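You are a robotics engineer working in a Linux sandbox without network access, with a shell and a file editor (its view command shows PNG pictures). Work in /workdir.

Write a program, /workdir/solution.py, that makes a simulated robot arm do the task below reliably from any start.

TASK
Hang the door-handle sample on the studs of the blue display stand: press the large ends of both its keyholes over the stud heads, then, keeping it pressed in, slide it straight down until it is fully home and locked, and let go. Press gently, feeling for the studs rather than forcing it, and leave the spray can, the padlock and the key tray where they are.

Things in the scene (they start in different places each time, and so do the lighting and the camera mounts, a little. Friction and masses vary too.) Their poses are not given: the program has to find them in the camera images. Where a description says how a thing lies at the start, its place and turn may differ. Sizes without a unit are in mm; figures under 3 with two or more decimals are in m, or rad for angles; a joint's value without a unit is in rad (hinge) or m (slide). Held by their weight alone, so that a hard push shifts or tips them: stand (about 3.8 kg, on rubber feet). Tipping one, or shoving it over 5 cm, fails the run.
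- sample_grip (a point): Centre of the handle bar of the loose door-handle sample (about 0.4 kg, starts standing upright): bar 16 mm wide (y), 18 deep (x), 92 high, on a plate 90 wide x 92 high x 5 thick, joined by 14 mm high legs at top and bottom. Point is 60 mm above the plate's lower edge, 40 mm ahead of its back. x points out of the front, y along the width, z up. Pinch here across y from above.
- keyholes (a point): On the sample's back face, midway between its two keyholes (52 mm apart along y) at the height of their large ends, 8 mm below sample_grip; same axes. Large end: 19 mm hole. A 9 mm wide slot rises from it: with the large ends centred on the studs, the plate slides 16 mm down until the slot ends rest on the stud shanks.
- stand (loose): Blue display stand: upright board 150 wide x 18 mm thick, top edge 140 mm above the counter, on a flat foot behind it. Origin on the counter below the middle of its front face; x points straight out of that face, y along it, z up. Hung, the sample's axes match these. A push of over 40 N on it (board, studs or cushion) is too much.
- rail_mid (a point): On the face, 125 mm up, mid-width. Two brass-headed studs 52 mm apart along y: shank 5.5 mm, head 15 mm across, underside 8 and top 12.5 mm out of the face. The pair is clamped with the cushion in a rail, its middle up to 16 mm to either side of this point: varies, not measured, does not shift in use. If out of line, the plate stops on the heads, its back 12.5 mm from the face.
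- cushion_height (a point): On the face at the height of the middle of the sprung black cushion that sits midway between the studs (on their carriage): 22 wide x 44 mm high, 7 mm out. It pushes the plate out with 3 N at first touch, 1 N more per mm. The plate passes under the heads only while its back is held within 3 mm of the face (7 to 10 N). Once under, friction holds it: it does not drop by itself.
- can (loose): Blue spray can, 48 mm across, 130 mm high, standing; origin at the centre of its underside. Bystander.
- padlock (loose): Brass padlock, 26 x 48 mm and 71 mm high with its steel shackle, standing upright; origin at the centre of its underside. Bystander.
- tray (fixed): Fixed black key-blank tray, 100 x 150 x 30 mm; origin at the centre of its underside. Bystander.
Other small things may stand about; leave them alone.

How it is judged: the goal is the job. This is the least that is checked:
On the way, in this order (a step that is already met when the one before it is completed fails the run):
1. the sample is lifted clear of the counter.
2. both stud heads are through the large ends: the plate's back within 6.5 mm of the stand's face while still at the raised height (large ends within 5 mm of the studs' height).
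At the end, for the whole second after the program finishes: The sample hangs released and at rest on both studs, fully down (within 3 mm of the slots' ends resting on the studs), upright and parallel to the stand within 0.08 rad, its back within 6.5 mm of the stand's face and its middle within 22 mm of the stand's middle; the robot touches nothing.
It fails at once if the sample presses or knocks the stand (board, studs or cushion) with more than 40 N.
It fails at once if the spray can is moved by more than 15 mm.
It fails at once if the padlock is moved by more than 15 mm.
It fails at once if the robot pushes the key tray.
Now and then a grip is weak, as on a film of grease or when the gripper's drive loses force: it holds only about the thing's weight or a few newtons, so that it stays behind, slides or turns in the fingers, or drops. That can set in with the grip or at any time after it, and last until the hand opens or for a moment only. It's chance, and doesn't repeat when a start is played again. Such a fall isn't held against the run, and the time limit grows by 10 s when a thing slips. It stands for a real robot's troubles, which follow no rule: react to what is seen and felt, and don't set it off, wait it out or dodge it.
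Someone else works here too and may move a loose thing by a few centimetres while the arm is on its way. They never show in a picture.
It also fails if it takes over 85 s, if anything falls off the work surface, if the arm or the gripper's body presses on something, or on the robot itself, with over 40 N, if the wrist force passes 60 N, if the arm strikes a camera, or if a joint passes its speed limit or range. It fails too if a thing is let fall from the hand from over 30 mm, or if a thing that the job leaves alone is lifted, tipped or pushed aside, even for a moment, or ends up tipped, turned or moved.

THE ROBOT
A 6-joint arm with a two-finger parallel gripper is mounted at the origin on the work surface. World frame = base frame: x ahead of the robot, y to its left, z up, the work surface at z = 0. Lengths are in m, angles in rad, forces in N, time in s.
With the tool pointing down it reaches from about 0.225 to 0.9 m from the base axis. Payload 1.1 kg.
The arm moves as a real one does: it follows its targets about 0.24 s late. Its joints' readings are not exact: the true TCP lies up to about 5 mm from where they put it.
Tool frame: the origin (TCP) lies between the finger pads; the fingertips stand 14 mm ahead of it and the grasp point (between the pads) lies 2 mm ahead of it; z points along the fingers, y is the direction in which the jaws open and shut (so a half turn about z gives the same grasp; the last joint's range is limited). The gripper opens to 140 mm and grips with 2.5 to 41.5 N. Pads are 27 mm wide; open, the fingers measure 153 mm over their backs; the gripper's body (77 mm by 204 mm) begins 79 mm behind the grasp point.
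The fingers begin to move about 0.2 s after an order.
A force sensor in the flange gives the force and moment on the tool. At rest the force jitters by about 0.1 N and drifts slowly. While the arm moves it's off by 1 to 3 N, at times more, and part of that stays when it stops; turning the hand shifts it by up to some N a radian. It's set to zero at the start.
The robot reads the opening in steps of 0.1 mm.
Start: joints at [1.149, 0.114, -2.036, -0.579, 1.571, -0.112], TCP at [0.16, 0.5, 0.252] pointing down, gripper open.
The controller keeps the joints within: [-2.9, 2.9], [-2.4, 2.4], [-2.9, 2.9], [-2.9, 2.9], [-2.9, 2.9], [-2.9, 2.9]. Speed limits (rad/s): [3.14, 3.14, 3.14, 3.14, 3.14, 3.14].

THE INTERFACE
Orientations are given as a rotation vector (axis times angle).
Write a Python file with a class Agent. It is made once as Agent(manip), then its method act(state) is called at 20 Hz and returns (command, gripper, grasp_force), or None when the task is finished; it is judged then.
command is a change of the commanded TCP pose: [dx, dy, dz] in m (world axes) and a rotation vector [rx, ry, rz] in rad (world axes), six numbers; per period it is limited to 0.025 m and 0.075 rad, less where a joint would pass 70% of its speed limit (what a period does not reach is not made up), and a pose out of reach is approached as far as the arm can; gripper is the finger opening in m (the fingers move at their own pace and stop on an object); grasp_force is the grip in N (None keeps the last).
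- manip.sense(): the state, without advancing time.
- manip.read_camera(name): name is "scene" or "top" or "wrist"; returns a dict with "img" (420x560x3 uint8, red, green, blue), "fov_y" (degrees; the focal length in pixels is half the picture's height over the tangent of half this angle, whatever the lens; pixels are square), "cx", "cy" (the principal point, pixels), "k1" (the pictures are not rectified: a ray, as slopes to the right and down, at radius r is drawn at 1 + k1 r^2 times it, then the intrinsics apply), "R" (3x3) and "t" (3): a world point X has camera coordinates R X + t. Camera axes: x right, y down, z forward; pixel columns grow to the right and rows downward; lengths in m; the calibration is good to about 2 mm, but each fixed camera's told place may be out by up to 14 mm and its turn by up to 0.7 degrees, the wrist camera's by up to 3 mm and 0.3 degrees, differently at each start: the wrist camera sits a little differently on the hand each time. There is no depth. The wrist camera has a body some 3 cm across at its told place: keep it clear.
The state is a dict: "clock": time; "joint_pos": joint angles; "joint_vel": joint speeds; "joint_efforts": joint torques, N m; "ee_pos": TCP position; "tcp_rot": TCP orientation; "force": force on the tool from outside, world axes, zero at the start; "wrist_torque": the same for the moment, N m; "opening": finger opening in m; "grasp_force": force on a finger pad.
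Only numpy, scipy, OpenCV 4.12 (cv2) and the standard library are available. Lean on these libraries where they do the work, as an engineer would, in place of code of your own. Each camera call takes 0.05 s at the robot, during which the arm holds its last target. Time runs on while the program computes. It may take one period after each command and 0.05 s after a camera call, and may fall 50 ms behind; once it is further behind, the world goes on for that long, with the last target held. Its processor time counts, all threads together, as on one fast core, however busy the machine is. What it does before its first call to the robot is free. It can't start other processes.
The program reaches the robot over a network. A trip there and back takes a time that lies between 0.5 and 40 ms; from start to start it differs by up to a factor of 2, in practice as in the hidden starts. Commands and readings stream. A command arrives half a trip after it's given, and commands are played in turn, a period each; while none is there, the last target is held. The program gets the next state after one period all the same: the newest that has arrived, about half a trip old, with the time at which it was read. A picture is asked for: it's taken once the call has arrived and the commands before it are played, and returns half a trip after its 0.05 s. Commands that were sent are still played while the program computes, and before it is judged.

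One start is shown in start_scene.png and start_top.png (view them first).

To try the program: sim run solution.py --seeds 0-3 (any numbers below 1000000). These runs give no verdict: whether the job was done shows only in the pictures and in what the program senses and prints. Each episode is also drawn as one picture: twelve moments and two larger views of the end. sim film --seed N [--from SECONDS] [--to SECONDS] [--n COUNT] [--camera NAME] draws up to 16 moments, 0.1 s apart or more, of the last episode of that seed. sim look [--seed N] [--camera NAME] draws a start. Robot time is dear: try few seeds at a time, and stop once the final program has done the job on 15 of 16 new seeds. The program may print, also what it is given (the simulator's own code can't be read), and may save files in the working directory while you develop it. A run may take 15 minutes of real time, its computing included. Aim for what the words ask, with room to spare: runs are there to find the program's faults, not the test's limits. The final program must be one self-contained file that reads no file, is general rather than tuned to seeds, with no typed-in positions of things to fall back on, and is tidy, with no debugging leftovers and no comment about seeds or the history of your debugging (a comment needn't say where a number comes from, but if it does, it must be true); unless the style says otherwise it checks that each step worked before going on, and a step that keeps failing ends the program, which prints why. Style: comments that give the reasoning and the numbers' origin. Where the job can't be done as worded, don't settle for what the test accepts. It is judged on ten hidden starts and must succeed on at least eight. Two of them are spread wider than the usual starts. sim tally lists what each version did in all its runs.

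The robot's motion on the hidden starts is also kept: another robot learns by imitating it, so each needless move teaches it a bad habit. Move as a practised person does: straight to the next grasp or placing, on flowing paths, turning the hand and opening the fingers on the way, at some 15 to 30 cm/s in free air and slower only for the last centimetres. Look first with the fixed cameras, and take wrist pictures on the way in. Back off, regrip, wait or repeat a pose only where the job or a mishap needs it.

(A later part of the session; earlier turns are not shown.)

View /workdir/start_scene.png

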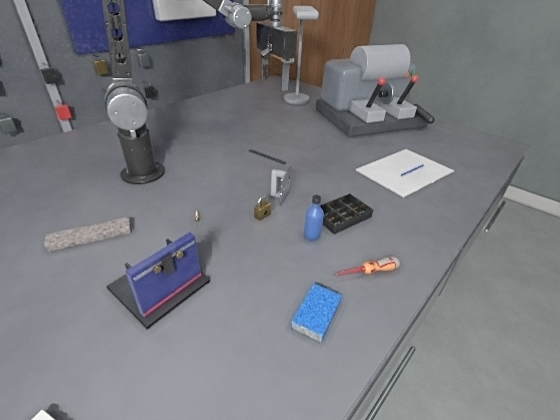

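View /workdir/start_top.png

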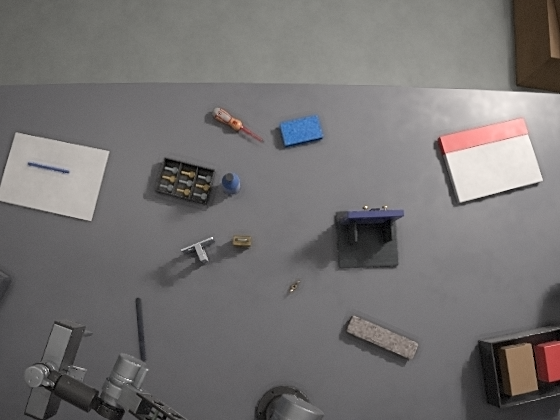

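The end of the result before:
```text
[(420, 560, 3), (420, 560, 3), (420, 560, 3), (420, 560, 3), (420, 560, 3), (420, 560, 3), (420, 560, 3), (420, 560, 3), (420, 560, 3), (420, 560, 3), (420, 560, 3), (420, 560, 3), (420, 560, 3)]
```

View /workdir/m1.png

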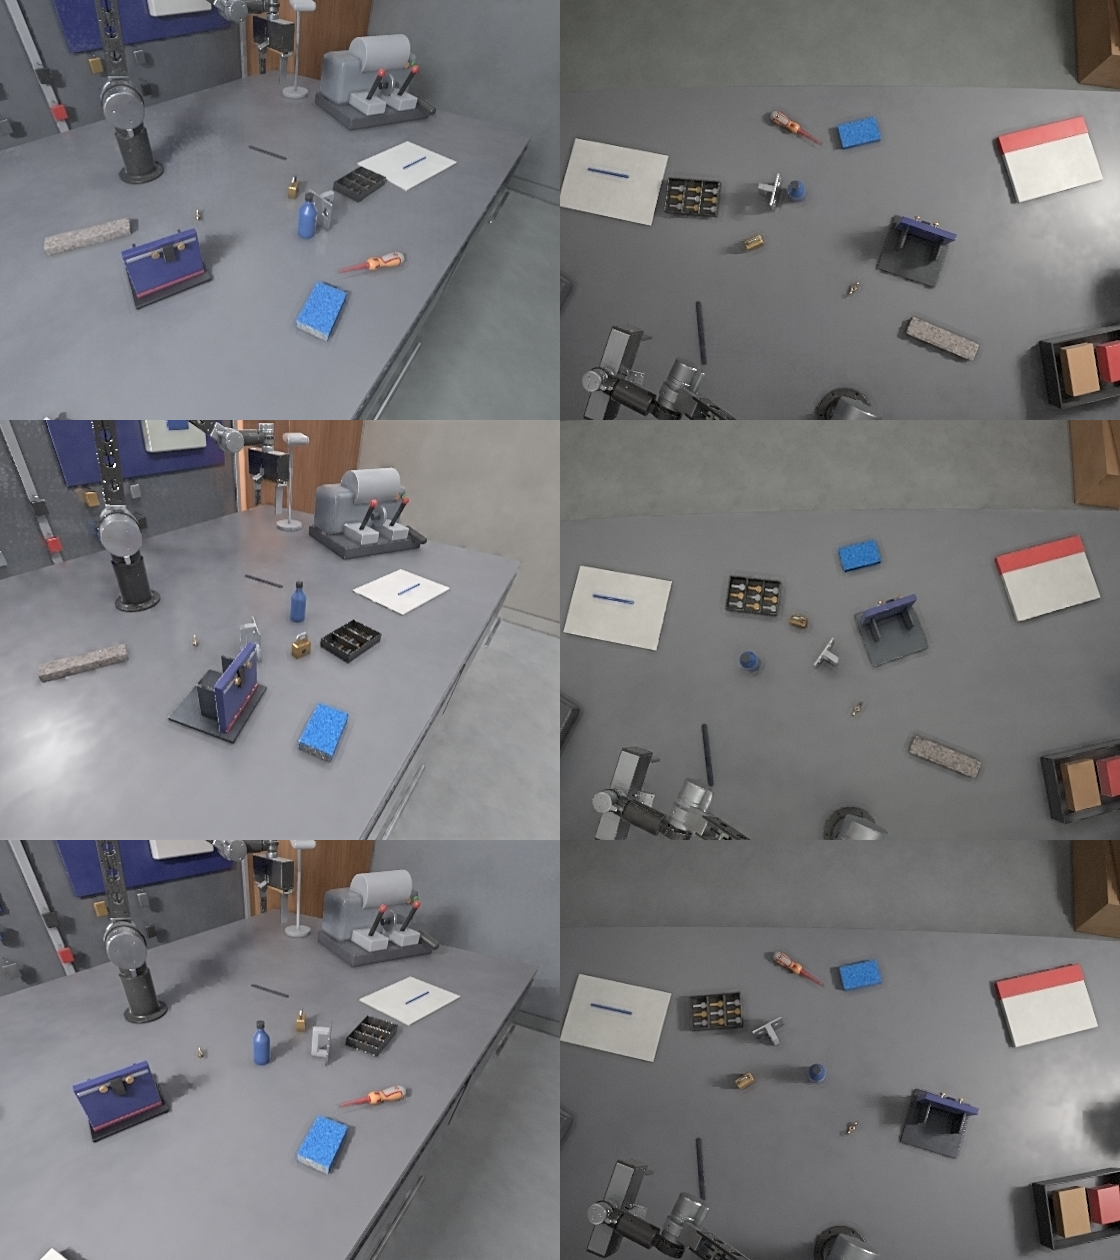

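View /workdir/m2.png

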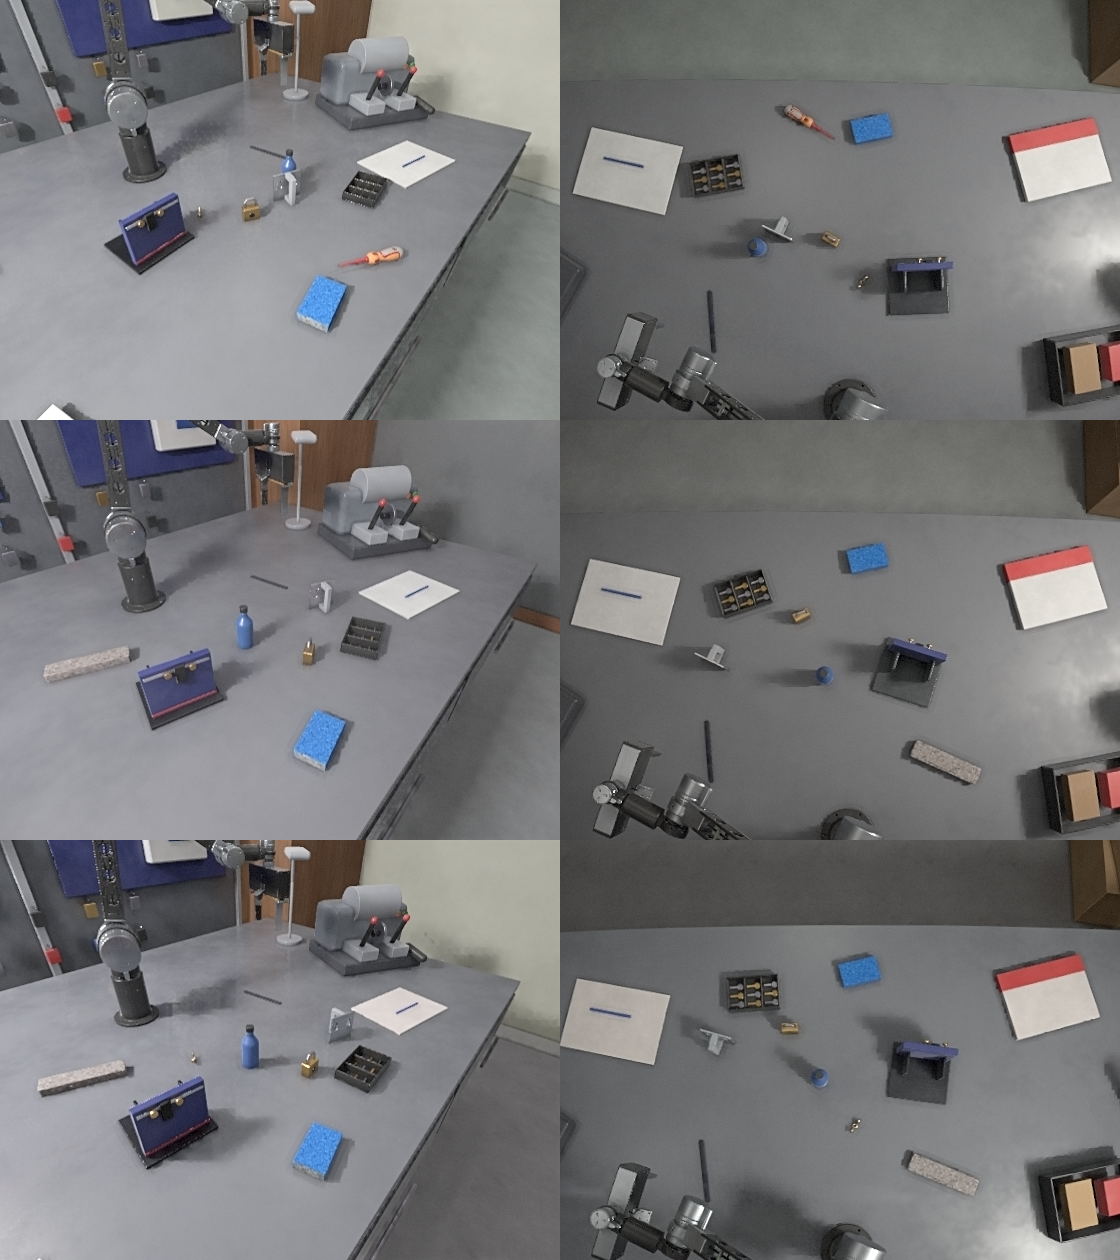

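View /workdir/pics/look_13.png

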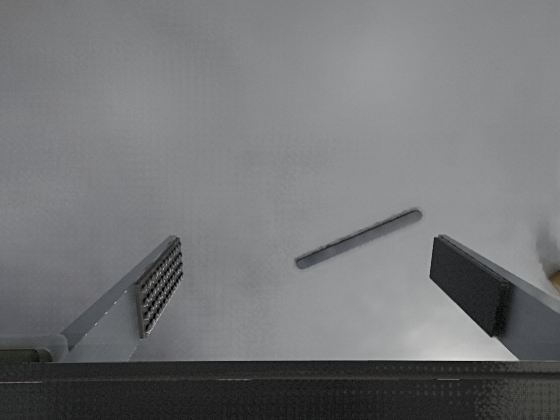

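```bash
cd /workdir; mkdir -p data; cat > grab.py <<'E'
import numpy as np, pickle, glob
class Agent:
    def __init__(s,m): s.m=m
    def act(s,st):
        d={c:s.m.read_camera(c) for c in ('scene','top','wrist')}
        d['state']=st
        import hashlib
        h=hashlib.md5(d['top']['R'].tobytes() if hasattr(d['top']['R'],'tobytes') else str(d['top']['R']).encode()).hexdigest()[:6]
        print(h)
        pickle.dump(d,open(f'/workdir/data/s_{h}.pkl','wb'))
        np.set_printoptions(precision=4,suppress=True)
        for c in ('scene','top','wrist'):
            k=d[c]; R=np.array(k['R']);t=np.array(k['t'])
            print(c,k['fov_y'],k['cx'],k['cy'],k['k1'],-R.T@t,R.ravel())
        print(st)
        return None
E
time sim run grab.py --seeds 0-1; ls data
```

```text
seed 0: ran (1.47 s)
  peaks (forces smoothed over 0.04 s; joint_speed as a share of its limit): {'wrist_N': 0.03, 'joint_speed': 0.0}
  printed:
    81e686
    scene 65.43869495140785 271.3758974403746 209.0031041779526 0.004075322053998857 [ 0.9919 -0.4362  0.6076] [ 0.7463  0.6656  0.0026  0.4035 -0.4492 -0.7972 -0.5294  0.596  -0.6037]
    top 42.15881993306346 265.2509638409239 209.67911462331847 -0.1661220436116648 [0.3377 0.0547 1.539 ] [-0.013  -0.9999  0.0004 -0.9879  0.0128 -0.1548  0.1548 -0.0024 -0.9879]
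    wrist 65.69533982181872 276.8162123026805 206.80985300546126 0.017170594273988777 [0.1664 0.5717 0.4093] [ 0.9524 -0.305   0.0003 -0.2958 -0.9235  0.2442 -0.0742 -0.2326 -0.9697]
    {'clock': 0.0, 'joint_pos': array([ 1.149 ,  0.1145, -2.037 , -0.5778,  1.5708, -0.112 ]), 'joint_vel': array([ 0.0007, -0.0004, -0.0002, -0.    , -0.0011,  0.0003]), 'joint_efforts': array([  0.0044, -12.6978,  10.2791,  -2.152 ,  -0.0022,   0.0021]), 'ee_pos': array([0.1597, 0.4993, 0.2514]), 'tcp_rot': array([ 2.5364,  1.8513, -0.0039]), 'force': array([0., 0., 0.]), 'wrist_torque': array([-0.    , -0.0006,  0.0004]), 'grasp_force': 0.0, 'opening': 0.139635}
seed 1: ran (1.47 s)
  peaks (forces smoothed over 0.04 s; joint_speed as a share of its limit): {'wrist_N': 0.03, 'joint_speed': 0.0}
  printed:
    12fc55
    scene 65.43869495140785 271.3758974403746 209.0031041779526 0.004075322053998857 [ 0.9982 -0.4553  0.5616] [ 0.7578  0.6524  0.0111  0.3766 -0.4235 -0.8239 -0.5328  0.6285 -0.5667]
    top 42.15881993306346 265.2509638409239 209.67911462331847 -0.1661220436116648 [0.3103 0.0683 1.5537] [-0.0197 -0.9998 -0.0102 -0.9866  0.0211 -0.1619  0.1621  0.0069 -0.9868]
    wrist 65.69533982181872 276.8162123026805 206.80985300546126 0.017170594273988777 [0.1664 0.5717 0.4093] [ 0.9524 -0.305   0.0003 -0.2958 -0.9235  0.2442 -0.0742 -0.2326 -0.9697]
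    {'clock': 0.0, 'joint_pos': array([ 1.149 ,  0.1145, -2.037 , -0.5778,  1.5708, -0.112 ]), 'joint_vel': array([-0.    ,  0.0001, -0.0001,  0.0004,  0.0008,  0.0012]), 'joint_efforts': array([  0.0056, -12.7046,  10.2817,  -2.1512,   0.0036,   0.0049]), 'ee_pos': array([0.1597, 0.4993, 0.2514]), 'tcp_rot': array([ 2.5364,  1.8513, -0.004 ]), 'force': array([0., 0., 0.]), 'wrist_torque': array([0.0073, 0.0048, 0.0027]), 'grasp_force': 0.0, 'opening': 0.139635}
2 run
s_12fc55.pkl
s_81e686.pkl

real	0m6.372s
user	0m0.062s
sys	0m0.019s
```

```bash
cd /workdir; rm data/*; cat > grab.py <<'E'
import numpy as np, pickle, hashlib
class Agent:
    def __init__(s,m): s.m=m
    def act(s,st):
        d={c:s.m.read_camera(c) for c in ('scene','top')}
        h=hashlib.md5(np.array(d['top']['R']).tobytes()).hexdigest()[:6]
        print('ID',h)
        pickle.dump(d,open(f'/workdir/data/s_{h}.pkl','wb'))
        return None
E
sim run grab.py --seeds 0-23 > g.log; python3 - <<'E'
import re,os,pickle,cv2,numpy as np
t=open('/workdir/g.log').read()
for s,h in re.findall(r'seed (\d+):.*?ID (\w+)',t,re.S): os.rename(f'/workdir/data/s_{h}.pkl',f'/workdir/data/start{s}.pkl')
I=[pickle.load(open(f'/workdir/data/start{s}.pkl','rb'))['top']['img'][110:330,90:450,::-1].copy() for s in range(24)]
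for s,i in enumerate(I): cv2.putText(i,str(s),(2,15),0,.5,(0,255,255))
cv2.imwrite('/workdir/m1.png',np.vstack([np.hstack(I[k*4:k*4+4]) for k in range(6)]))
E
ls pics
```

View /workdir/m1.png

```text
look_1.png
look_10.png
look_11.png
look_12.png
look_13.png
look_2.png
look_3.png
look_4.png
look_5.png
look_6.png
look_7.png
look_8.png
look_9.png
```

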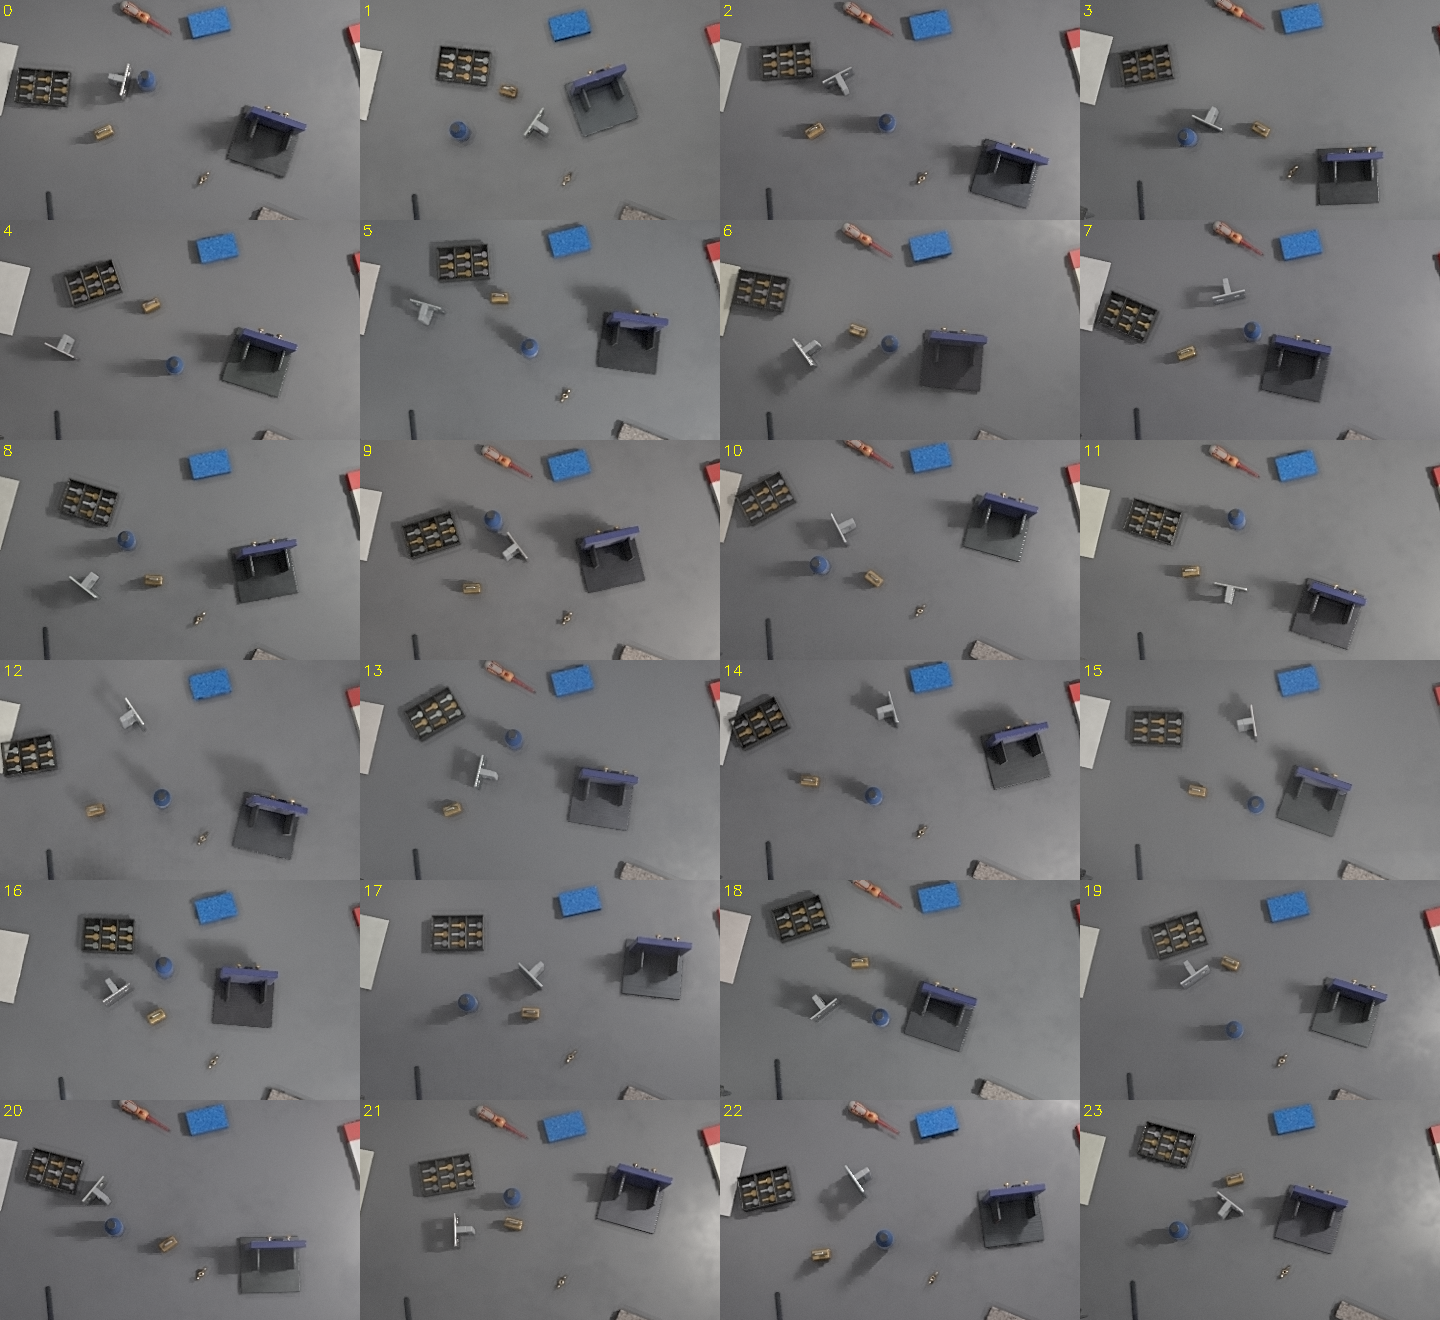

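```bash
cd /workdir; cat > ut.py <<'E'
import numpy as np, pickle, cv2
from scipy.spatial.transform import Rotation as Rot
def load(n): return pickle.load(open(f'/workdir/data/{n}.pkl','rb'))
def proj(c,X):
    P=np.asarray(X,float)@np.array(c['R']).T+c['t']; s=P[...,:2]/P[...,2:]
    s=s*(1+c['k1']*(s**2).sum(-1,keepdims=True)); f=210/np.tan(np.radians(c['fov_y'])/2)
    return s*f+[c['cx'],c['cy']]
def back(c,uv,z):
    f=210/np.tan(np.radians(c['fov_y'])/2); d=(np.array(uv,float)-[c['cx'],c['cy']])/f; s=d.copy()
    for _ in range(8): s=d/(1+c['k1']*(s**2).sum())
    R=np.array(c['R']); r=R.T@[*s,1]; o=-R.T@c['t']; return o+r*(z-o[2])/r[2]
E
python3 -c "
from ut import *
d=load('start4')
print(back(d['top'],(156,234),.1),back(d['top'],(347,224),.125),back(d['top'],(335,220),.14),back(d['top'],(384,236),.14))
a=cv2.resize(d['top']['img'][190:300,120:400,::-1],None,fx=5,fy=5,interpolation=cv2.INTER_CUBIC)
b=cv2.resize(d['scene']['img'][150:310,110:390,::-1],None,fx=5,fy=5,interpolation=cv2.INTER_CUBIC)
cv2.imwrite('m1.png',np.vstack([a,b]))"
```

View /workdir/m1.png

```text
[0.48493309 0.36794867 0.1       ] [ 0.51151959 -0.14508579  0.125     ] [ 0.51991619 -0.11150319  0.14      ] [ 0.47796694 -0.24033945  0.14      ]
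```

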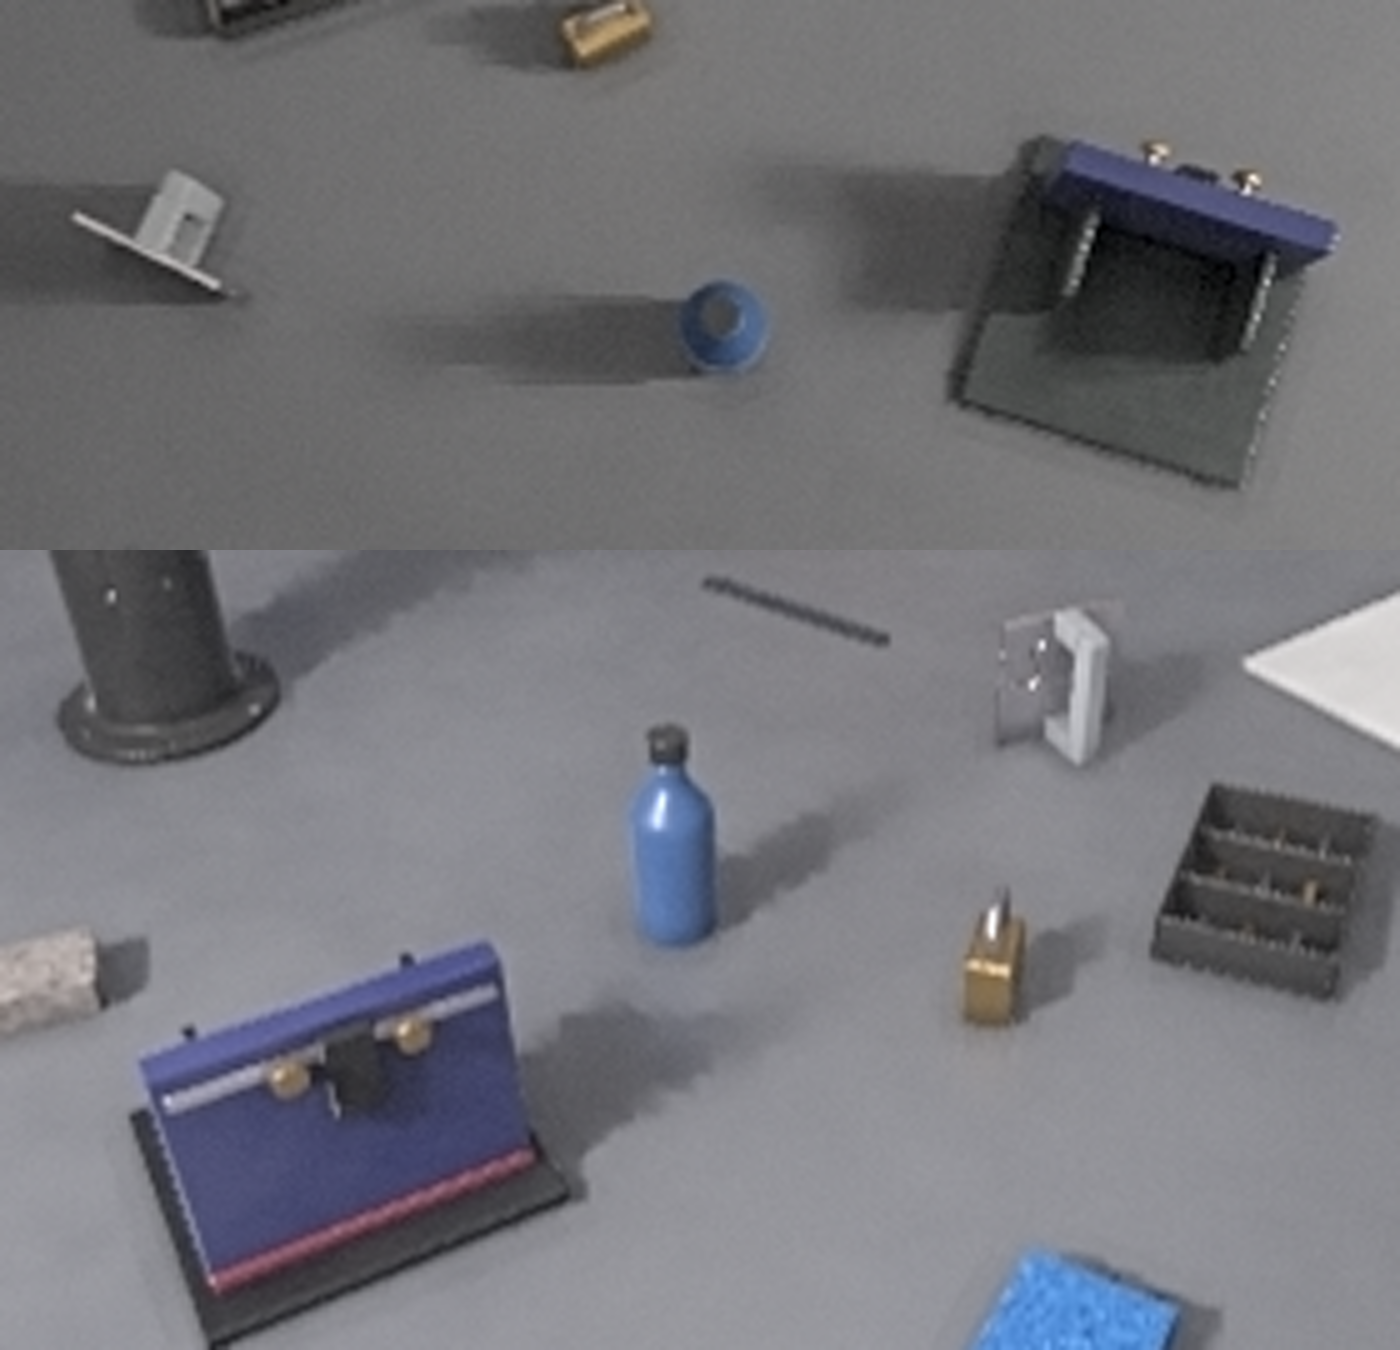

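```bash
cd /workdir; cat > ex1.py <<'E'
import numpy as np, pickle
from scipy.spatial.transform import Rotation as Rot
def down(h): return Rot.from_euler('z',h)*Rot.from_euler('x',np.pi)
class Agent:
    def __init__(s,m): s.m=m; s.g=None; s.log=[]; s.pics=[]; s.op=.06
    def act(s,st):
        s.st=st; s.log.append(st)
        if s.g is None: s.p=st['ee_pos'].copy(); s.r=Rot.from_rotvec(st['tcp_rot']); s.g=s.run()
        c=next(s.g,None)
        if c is None: pickle.dump((s.log,s.pics),open('/workdir/data/ex1.pkl','wb')); return None
        s.log[-1]=dict(st,cmd=s.p.copy())
        return c,s.op,30
    def pic(s):
        c=s.m.read_camera('wrist'); c['st']=s.m.sense(); c['st0']=s.st; s.pics.append(c)
    def go(s,p,r,T,pics=(),wait=10):
        p0,r0=s.p.copy(),s.r; n=int(T*20); w=(r*r0.inv()).as_rotvec()
        for i in range(1,n+1):
            u=i/n;u=u*u*(3-2*u); q=p0+(np.array(p)-p0)*u; rr=Rot.from_rotvec(w*u)*r0
            c=np.r_[q-s.p,(rr*s.r.inv()).as_rotvec()]; s.p,s.r=q,rr
            yield c
            if i in pics: s.pic()
        for i in range(wait): yield np.zeros(6)
        if wait: s.pic()
    def run(s):
        yield from s.go([.485,.368,.2],down(-.47),2.2,pics=(25,32,38,44))
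        yield from s.go([.485,.368,.13],down(-.47),.6)
        yield from s.go([.485,.368,.13],down(.8),1.4)
        yield from s.go([.485,.368,.22],down(.8),.6,wait=0)
        yield from s.go([.56,-.05,.25],down(-.32),2,pics=(30,))
        yield from s.go([.575,-.13,.19],down(-.32),.8,pics=(10,))
        yield from s.go([.565,-.195,.19],down(-.32),.6)
        yield from s.go([.565,-.195,.135],down(-.32),.6)
E
sim run ex1.py --seeds 4; python3 -c "
from ut import *
L,P=load('ex1')
I=[p['img'][...,::-1] for p in P]; I+= [I[0]*0]*(-len(I)%3)
cv2.imwrite('m1.png',np.vstack([np.hstack(I[k:k+3]) for k in range(0,len(I),3)]))
np.set_printoptions(precision=4,suppress=True)
for p in P:
  R=np.array(p['R']);o=-R.T@p['t'];s=p['st'];T=Rot.from_rotvec(s['tcp_rot']).as_matrix();print(p['st0']['clock'],s['clock'],T.T@(o-s['ee_pos']),Rot.from_matrix(T.T@R.T).as_rotvec())
for l in L[::3]: print(round(l['clock'],3),l['ee_pos'],l.get('cmd'),l['force'],l['opening'],l['joint_pos'])
"
```

View /workdir/m1.png

```text
seed 4: ran (14.42 s)
  peaks (forces smoothed over 0.04 s; joint_speed as a share of its limit): {'wrist_N': 0.94, 'joint_speed': 0.42}
seed 4 drawn, picture: /workdir/pics/film_27_4.png
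1 run
1.25 1.3083 [ 0.0614 -0.0284 -0.1599] [-0.1958 -0.1839  1.5047]
1.6583 1.725 [ 0.0583 -0.0247 -0.16  ] [-0.1958 -0.1837  1.5031]
2.025 2.0917 [ 0.0611 -0.0198 -0.1594] [-0.1948 -0.1857  1.52  ]
2.3917 2.45 [ 0.0669 -0.0166 -0.1585] [-0.1936 -0.1889  1.5463]
2.95 3.0167 [ 0.0705 -0.0157 -0.1582] [-0.1918 -0.1909  1.5623]
4.1167 4.1833 [ 0.0706 -0.0158 -0.1583] [-0.1918 -0.1909  1.5625]
6.0833 6.1417 [ 0.0705 -0.0157 -0.1581] [-0.1919 -0.1909  1.5631]
8.2417 8.3083 [ 0.0667 -0.0352 -0.1572] [-0.1945 -0.1853  1.5187]
9.3083 9.375 [ 0.0705 -0.0159 -0.1581] [-0.1919 -0.1909  1.5622]
9.875 9.9333 [ 0.0674 -0.0216 -0.1634] [-0.1912 -0.1903  1.5622]
10.7333 10.7917 [ 0.0705 -0.0158 -0.1582] [-0.1919 -0.1908  1.5625]
11.8917 11.9583 [ 0.0705 -0.0158 -0.1581] [-0.1919 -0.1909  1.5625]
13.0583 13.125 [ 0.0706 -0.0157 -0.1583] [-0.1918 -0.1908  1.5625]
0.0 [0.1597 0.4993 0.2514] [0.1602 0.4991 0.2513] [0. 0. 0.] 0.139635 [ 1.149   0.1145 -2.037  -0.5778  1.5708 -0.112 ]
0.15 [0.1597 0.4993 0.2514] [0.1673 0.4963 0.2502] [ 0.119  -0.0216  0.1302] 0.139635 [ 1.149   0.1145 -2.037  -0.5778  1.5708 -0.112 ]
0.3 [0.1616 0.4989 0.2515] [0.1818 0.4904 0.2479] [ 0.1877 -0.3913  0.2143] 0.127745 [ 1.1454  0.1145 -2.037  -0.5786  1.5708 -0.104 ]
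0.45 [0.1701 0.4961 0.2511] [0.2025 0.4821 0.2446] [-0.6076  1.5357  0.3578] 0.096425 [ 1.1283  0.1145 -2.0393 -0.5833  1.5708 -0.0772]
0.6 [0.1851 0.4901 0.249 ] [0.2281 0.4717 0.2406] [-0.2064  0.6956  0.1205] 0.065395 [ 1.0974  0.116  -2.0444 -0.5906  1.5708 -0.0292]
0.75 [0.2059 0.4818 0.2458] [0.2575 0.4599 0.2359] [-1.2613  1.9164  0.0729] 0.060175 [ 1.0548  0.1209 -2.0491 -0.6003  1.5708  0.0382]
0.9 [0.2314 0.4717 0.2418] [0.2893 0.447  0.2309] [ 0.6831  2.325  -0.459 ] 0.06003 [ 1.0029  0.1298 -2.0516 -0.6118  1.5706  0.1217]
1.05 [0.2601 0.4595 0.2365] [0.3224 0.4337 0.2257] [-0.2549  3.3678  0.7036] 0.06003 [ 0.9444  0.1436 -2.0515 -0.6241  1.5704  0.2182]
1.2 [0.2914 0.4466 0.2311] [0.3554 0.4203 0.2205] [-1.0968  2.5067 -0.8055] 0.06003 [ 0.8826  0.1629 -2.0451 -0.6362  1.5701  0.324 ]
1.408 [0.3355 0.4287 0.2241] [0.3873 0.4075 0.2154] [ 1.0604  3.1361 -0.5107] 0.06003 [ 0.7994  0.1968 -2.0257 -0.6506  1.5695  0.4728]
1.558 [0.3604 0.4185 0.2202] [0.4166 0.3956 0.2108] [-0.4989  3.1074 -0.4286] 0.06003 [ 0.7538  0.2187 -2.0102 -0.6572  1.5695  0.5632]
1.775 [0.4015 0.402  0.2137] [0.4422 0.3853 0.2068] [ 0.9988  3.9436 -0.1305] 0.06003 [ 0.6832  0.2603 -1.9759 -0.6646  1.5691  0.7103]
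1.925 [0.4224 0.3931 0.2101] [0.4629 0.3769 0.2035] [0.9495 4.5759 0.5497] 0.06003 [ 0.6483  0.2834 -1.9555 -0.6668  1.5689  0.7875]
2.142 [0.4521 0.3813 0.2056] [0.4774 0.3711 0.2012] [0.6892 6.5025 0.196 ] 0.06003 [ 0.602   0.3178 -1.9214 -0.6677  1.5687  0.8984]
2.292 [0.4659 0.3755 0.2032] [0.4845 0.3682 0.2001] [0.5674 5.8593 0.1398] 0.06003 [ 0.5809  0.3348 -1.9044 -0.6677  1.5686  0.9508]
2.5 [0.4801 0.3704 0.2016] [0.485 0.368 0.2  ] [ 1.8435  5.156  -0.3283] 0.06003 [ 0.561   0.3521 -1.8851 -0.6677  1.5684  1.0034]
2.65 [0.4839 0.3691 0.2012] [0.485 0.368 0.2  ] [1.0895 5.5601 0.4282] 0.06003 [ 0.5559  0.3569 -1.8793 -0.6669  1.5684  1.0184]
2.8 [0.4848 0.3689 0.2012] [0.485 0.368 0.2  ] [1.0028 5.5926 0.3723] 0.06003 [ 0.5549  0.358  -1.8777 -0.6664  1.5683  1.0227]
2.95 [0.4851 0.3688 0.2012] [0.485  0.368  0.1986] [1.201  5.7692 0.1099] 0.06003 [ 0.5546  0.3584 -1.8771 -0.6662  1.5683  1.0238]
3.167 [0.4852 0.3687 0.201 ] [0.485  0.368  0.1819] [1.1946 5.501  0.4914] 0.06003 [ 0.5543  0.3588 -1.8769 -0.666   1.5683  1.0241]
3.317 [0.4863 0.3694 0.197 ] [0.485  0.368  0.1563] [2.3394 5.2587 2.169 ] 0.06003 [ 0.5542  0.3665 -1.8804 -0.6808  1.5683  1.0242]
3.467 [0.4859 0.3691 0.1791] [0.485  0.368  0.1352] [2.2591 5.3176 0.1115] 0.06003 [ 0.5542  0.3938 -1.8986 -0.7243  1.5683  1.0242]
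3.617 [0.4855 0.3688 0.1556] [0.485 0.368 0.13 ] [2.1791 6.1405 0.0199] 0.06003 [ 0.5541  0.4322 -1.9189 -0.7802  1.5683  1.0242]
3.767 [0.4849 0.3684 0.1378] [0.485 0.368 0.13 ] [ 1.8509  5.9622 -0.2978] 0.06003 [ 0.5541  0.4626 -1.9329 -0.8218  1.5683  1.0242]
3.917 [0.4853 0.3686 0.1328] [0.485 0.368 0.13 ] [1.5539 5.6954 0.0793] 0.06003 [ 0.5541  0.472  -1.9371 -0.8383  1.5683  1.0242]
4.067 [0.4856 0.3688 0.1323] [0.485 0.368 0.13 ] [1.4702 5.2933 0.1596] 0.06003 [ 0.5541  0.4734 -1.9381 -0.843   1.5683  1.0242]
4.283 [0.4855 0.3687 0.1316] [0.485 0.368 0.13 ] [1.9665 5.0075 0.2566] 0.06003 [ 0.5541  0.4745 -1.9388 -0.8443  1.5683  1.0242]
4.433 [0.4854 0.3687 0.1313] [0.485 0.368 0.13 ] [1.9343 5.121  0.5383] 0.06003 [ 0.5541  0.4748 -1.939  -0.8445  1.5683  1.0136]
4.583 [0.4854 0.3687 0.1312] [0.485 0.368 0.13 ] [1.3712 5.7477 0.0889] 0.06003 [ 0.5541  0.4749 -1.9391 -0.8448  1.5683  0.9581]
4.733 [0.4854 0.3687 0.1312] [0.485 0.368 0.13 ] [1.811  4.8738 0.8604] 0.06003 [ 0.5541  0.475  -1.9393 -0.8453  1.5683  0.8479]
4.883 [0.4853 0.3687 0.1312] [0.485 0.368 0.13 ] [0.9052 4.8939 0.6527] 0.06003 [ 0.5541  0.475  -1.9396 -0.8458  1.5683  0.6921]
5.033 [0.4853 0.3687 0.1311] [0.485 0.368 0.13 ] [0.1395 4.5472 0.2381] 0.06003 [ 0.5541  0.475  -1.9399 -0.8464  1.5683  0.5068]
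5.183 [0.4853 0.3686 0.1311] [0.485 0.368 0.13 ] [0.3201 3.6155 0.3967] 0.06003 [ 0.5539  0.475  -1.9401 -0.8468  1.5688  0.3101]
5.333 [0.4854 0.3686 0.1311] [0.485 0.368 0.13 ] [0.1054 2.6319 0.3958] 0.06003 [ 0.5536  0.475  -1.9403 -0.8471  1.5693  0.1208]
5.483 [0.4854 0.3686 0.1311] [0.485 0.368 0.13 ] [0.1122 2.0954 0.0092] 0.06003 [ 0.5535  0.475  -1.9404 -0.8473  1.5698 -0.0425]
5.633 [0.4854 0.3686 0.1311] [0.485 0.368 0.13 ] [0.1059 2.3224 0.3517] 0.06003 [ 0.5533  0.475  -1.9404 -0.8473  1.5701 -0.1611]
5.783 [0.4853 0.3686 0.1311] [0.485 0.368 0.13 ] [-0.2385  1.9775  0.3085] 0.06003 [ 0.5533  0.475  -1.9404 -0.8473  1.5703 -0.2206]
5.933 [0.4853 0.3686 0.1311] [0.485 0.368 0.13 ] [-0.4994  1.8066  0.5152] 0.06003 [ 0.5532  0.475  -1.9404 -0.8473  1.5708 -0.2399]
6.083 [0.4853 0.3686 0.131 ] [0.485  0.368  0.1318] [-0.0896  1.7536  0.2673] 0.06003 [ 0.5531  0.475  -1.9404 -0.8473  1.571  -0.2452]
6.292 [0.4853 0.3687 0.131 ] [0.485  0.368  0.1533] [-0.2278  1.6618  0.2495] 0.06003 [ 0.5531  0.475  -1.9404 -0.8473  1.5711 -0.2467]
6.442 [0.4839 0.3678 0.1357] [0.485  0.368  0.1861] [-0.4751  1.7503 -1.6927] 0.06003 [ 0.553   0.4642 -1.9378 -0.8282  1.5711 -0.2468]
6.592 [0.4848 0.3683 0.1585] [0.485  0.368  0.2133] [-0.7744  1.6272 -1.0104] 0.06003 [ 0.553   0.4256 -1.919  -0.7734  1.5711 -0.2469]
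6.742 [0.4856 0.3688 0.1885] [0.4851 0.3672 0.2201] [-0.6229  2.3285 -0.1923] 0.06003 [ 0.553   0.378  -1.8909 -0.7011  1.5711 -0.2469]
6.892 [0.486  0.369  0.2116] [0.4871 0.3563 0.2208] [0.1573 2.1414 0.5589] 0.06003 [ 0.553   0.3438 -1.8672 -0.6469  1.5711 -0.2469]
7.042 [0.4862 0.3655 0.2189] [0.4911 0.3341 0.2224] [-0.537   2.3916 -0.0139] 0.06003 [ 0.5478  0.3301 -1.8623 -0.6258  1.5713 -0.2432]
7.192 [0.4886 0.353  0.2214] [0.4967 0.3027 0.2247] [-0.2685  2.2831 -0.2952] 0.06003 [ 0.5279  0.3162 -1.8739 -0.6223  1.5713 -0.2291]
7.342 [0.4922 0.3298 0.2231] [0.5036 0.2642 0.2274] [-0.0296  3.3291  0.1436] 0.06003 [ 0.4909  0.2941 -1.8985 -0.6223  1.5713 -0.2052]
7.492 [0.4981 0.2983 0.2257] [0.5114 0.2209 0.2306] [-0.897   3.1052  0.4707] 0.06003 [ 0.4382  0.2668 -1.9281 -0.6248  1.5713 -0.174 ]
7.642 [0.5052 0.2602 0.2286] [0.5197 0.1747 0.2339] [-0.7963  4.975   0.7696] 0.06003 [ 0.372   0.2378 -1.9581 -0.6259  1.5713 -0.1381]
7.792 [0.5134 0.2174 0.232 ] [0.5281 0.1278 0.2372] [1.0672 3.2455 0.1865] 0.06003 [ 0.295   0.2107 -1.9835 -0.6259  1.5712 -0.1002]
7.942 [0.5218 0.1719 0.2355] [0.5363 0.0823 0.2405] [-0.182   5.385  -0.4479] 0.06003 [ 0.211   0.1887 -2.0009 -0.6223  1.5712 -0.0619]
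8.092 [0.5301 0.1257 0.2388] [0.5438 0.0403 0.2435] [-0.377   3.0055 -1.2106] 0.06003 [ 0.1247  0.1743 -2.0083 -0.6154  1.5711 -0.0242]
8.242 [0.5371 0.0809 0.2411] [0.5503 0.004  0.2461] [0.6085 4.3799 0.2168] 0.06003 [ 0.0413  0.1682 -2.0077 -0.6066  1.571   0.0122]
8.458 [0.5459 0.0283 0.2456] [ 0.5554 -0.0246  0.2482] [-0.473   5.398   0.1939] 0.06003 [-0.0557  0.1687 -1.9935 -0.5945  1.5705  0.0556]
8.608 [0.5504 0.0014 0.2475] [ 0.5588 -0.0433  0.2495] [ 0.7206  4.4331 -0.5598] 0.06003 [-0.1042  0.1739 -1.9807 -0.5867  1.5705  0.0801]
8.758 [ 0.5549 -0.0237  0.2493] [ 0.56 -0.05  0.25] [ 1.3278  5.4969 -0.5412] 0.06003 [-0.1484  0.182  -1.965  -0.5791  1.5705  0.1029]
8.908 [ 0.5584 -0.0405  0.2504] [ 0.56 -0.05  0.25] [1.4841 5.4082 0.3358] 0.06003 [-0.1771  0.1897 -1.9518 -0.5736  1.5703  0.1186]
9.058 [ 0.5597 -0.0469  0.2508] [ 0.56 -0.05  0.25] [1.0787 5.293  0.1555] 0.06003 [-0.1881  0.1931 -1.9463 -0.5711  1.5703  0.1253]
9.208 [ 0.5601 -0.0484  0.251 ] [ 0.56 -0.05  0.25] [1.1009 5.8086 0.7137] 0.06003 [-0.1905  0.1939 -1.9447 -0.5704  1.5703  0.1273]
9.425 [ 0.5602 -0.0489  0.2511] [ 0.5606 -0.0534  0.2474] [1.1071 5.7234 0.4253] 0.06003 [-0.1914  0.1942 -1.9441 -0.5702  1.5702  0.1279]
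9.575 [ 0.5602 -0.0496  0.2507] [ 0.5635 -0.0686  0.2361] [1.2573 5.272  0.8471] 0.06003 [-0.1926  0.1951 -1.9439 -0.5702  1.5702  0.1275]
9.725 [ 0.5624 -0.0563  0.247 ] [ 0.5675 -0.09    0.22  ] [0.9671 5.9274 0.5462] 0.06003 [-0.2035  0.205  -1.9441 -0.5832  1.5702  0.1159]
9.875 [ 0.5652 -0.0714  0.2352] [ 0.5715 -0.1114  0.2039] [0.3879 5.1085 1.0903] 0.06003 [-0.2287  0.2306 -1.9479 -0.6117  1.5702  0.091 ]
10.083 [ 0.5691 -0.0971  0.2146] [ 0.5744 -0.1266  0.1926] [ 0.4846  5.68   -0.1869] 0.06003 [-0.2706  0.2768 -1.9506 -0.657   1.5702  0.0508]
10.233 [ 0.5715 -0.1123  0.2031] [ 0.575 -0.13   0.19 ] [ 1.2016  6.2567 -0.0319] 0.06003 [-0.2946  0.3043 -1.9505 -0.6846  1.5702  0.026 ]
10.383 [ 0.5736 -0.1238  0.1941] [ 0.575 -0.13   0.19 ] [ 1.2901  5.0622 -0.3533] 0.06003 [-0.3126  0.3267 -1.9479 -0.7038  1.5701  0.0085]
10.533 [ 0.5748 -0.1279  0.1918] [ 0.575 -0.13   0.19 ] [0.7936 5.3224 0.3192] 0.06003 [-0.3186  0.3339 -1.946  -0.7111  1.5702  0.0018]
10.683 [ 0.5753 -0.1288  0.1917] [ 0.575 -0.13   0.19 ] [0.8948 5.607  0.3065] 0.06003 [-0.3198  0.3352 -1.9454 -0.7131  1.5704 -0.0001]
10.892 [ 0.5753 -0.1291  0.1914] [ 0.5734 -0.1402  0.19  ] [0.8192 5.6448 0.4413] 0.06003 [-0.3203  0.336  -1.9453 -0.7136  1.5704 -0.0007]
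11.042 [ 0.575  -0.1315  0.1912] [ 0.57   -0.1625  0.19  ] [1.1087 6.2966 0.2332] 0.06003 [-0.3244  0.3366 -1.9448 -0.7137  1.5706 -0.0055]
11.192 [ 0.5734 -0.144   0.1914] [ 0.5666 -0.1848  0.19  ] [ 1.3338  5.3778 -0.2583] 0.06003 [-0.3454  0.3388 -1.9416 -0.7136  1.5706 -0.0266]
11.342 [ 0.5703 -0.1647  0.1913] [ 0.565 -0.195  0.19 ] [ 0.5948  5.4749 -0.0087] 0.06003 [-0.38    0.3434 -1.9348 -0.7113  1.5706 -0.0598]
11.492 [ 0.5672 -0.1835  0.1911] [ 0.565 -0.195  0.19 ] [ 1.7557  5.1448 -0.5548] 0.06003 [-0.4114  0.3485 -1.9272 -0.7084  1.5706 -0.0897]
11.642 [ 0.5657 -0.1918  0.191 ] [ 0.565 -0.195  0.19 ] [ 1.9242  5.2779 -0.6582] 0.06003 [-0.4253  0.351  -1.9237 -0.7068  1.5707 -0.1038]
11.792 [ 0.5655 -0.1935  0.1911] [ 0.565 -0.195  0.19 ] [ 1.6972  5.477  -0.025 ] 0.06003 [-0.4281  0.3514 -1.9228 -0.7063  1.5708 -0.1081]
12.008 [ 0.5654 -0.1939  0.1911] [ 0.565  -0.195   0.1859] [ 1.8728  5.5117 -0.0618] 0.06003 [-0.4288  0.3515 -1.9225 -0.7061  1.5708 -0.1093]
12.158 [ 0.5654 -0.1941  0.1906] [ 0.565  -0.195   0.1693] [1.4903 5.9208 0.2261] 0.06003 [-0.4291  0.3525 -1.9224 -0.7063  1.5708 -0.1094]
12.308 [ 0.5664 -0.1947  0.1845] [ 0.565  -0.195   0.1493] [1.0513 4.8884 0.9595] 0.06003 [-0.4292  0.3639 -1.9282 -0.7272  1.5708 -0.1094]
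12.458 [ 0.5657 -0.1945  0.1675] [ 0.565  -0.195   0.1361] [1.6543 4.8167 0.2713] 0.06003 [-0.4294  0.391  -1.9445 -0.7678  1.5708 -0.1094]
12.608 [ 0.5651 -0.1943  0.1493] [ 0.565 -0.195  0.135] [1.5632 5.5832 0.2014] 0.06003 [-0.4295  0.4221 -1.9598 -0.8116  1.5708 -0.1094]
12.758 [ 0.5649 -0.1942  0.139 ] [ 0.565 -0.195  0.135] [1.1782 5.1308 0.1784] 0.06003 [-0.4295  0.4404 -1.9681 -0.8377  1.5708 -0.1094]
12.908 [ 0.5654 -0.1944  0.1372] [ 0.565 -0.195  0.135] [1.0238 4.8469 0.3203] 0.06003 [-0.4295  0.4445 -1.9699 -0.8464  1.5708 -0.1094]
13.058 [ 0.5655 -0.1945  0.1369] None [0.6804 4.8931 0.325 ] 0.06003 [-0.4295  0.4453 -1.9705 -0.8487  1.5708 -0.1094]
```

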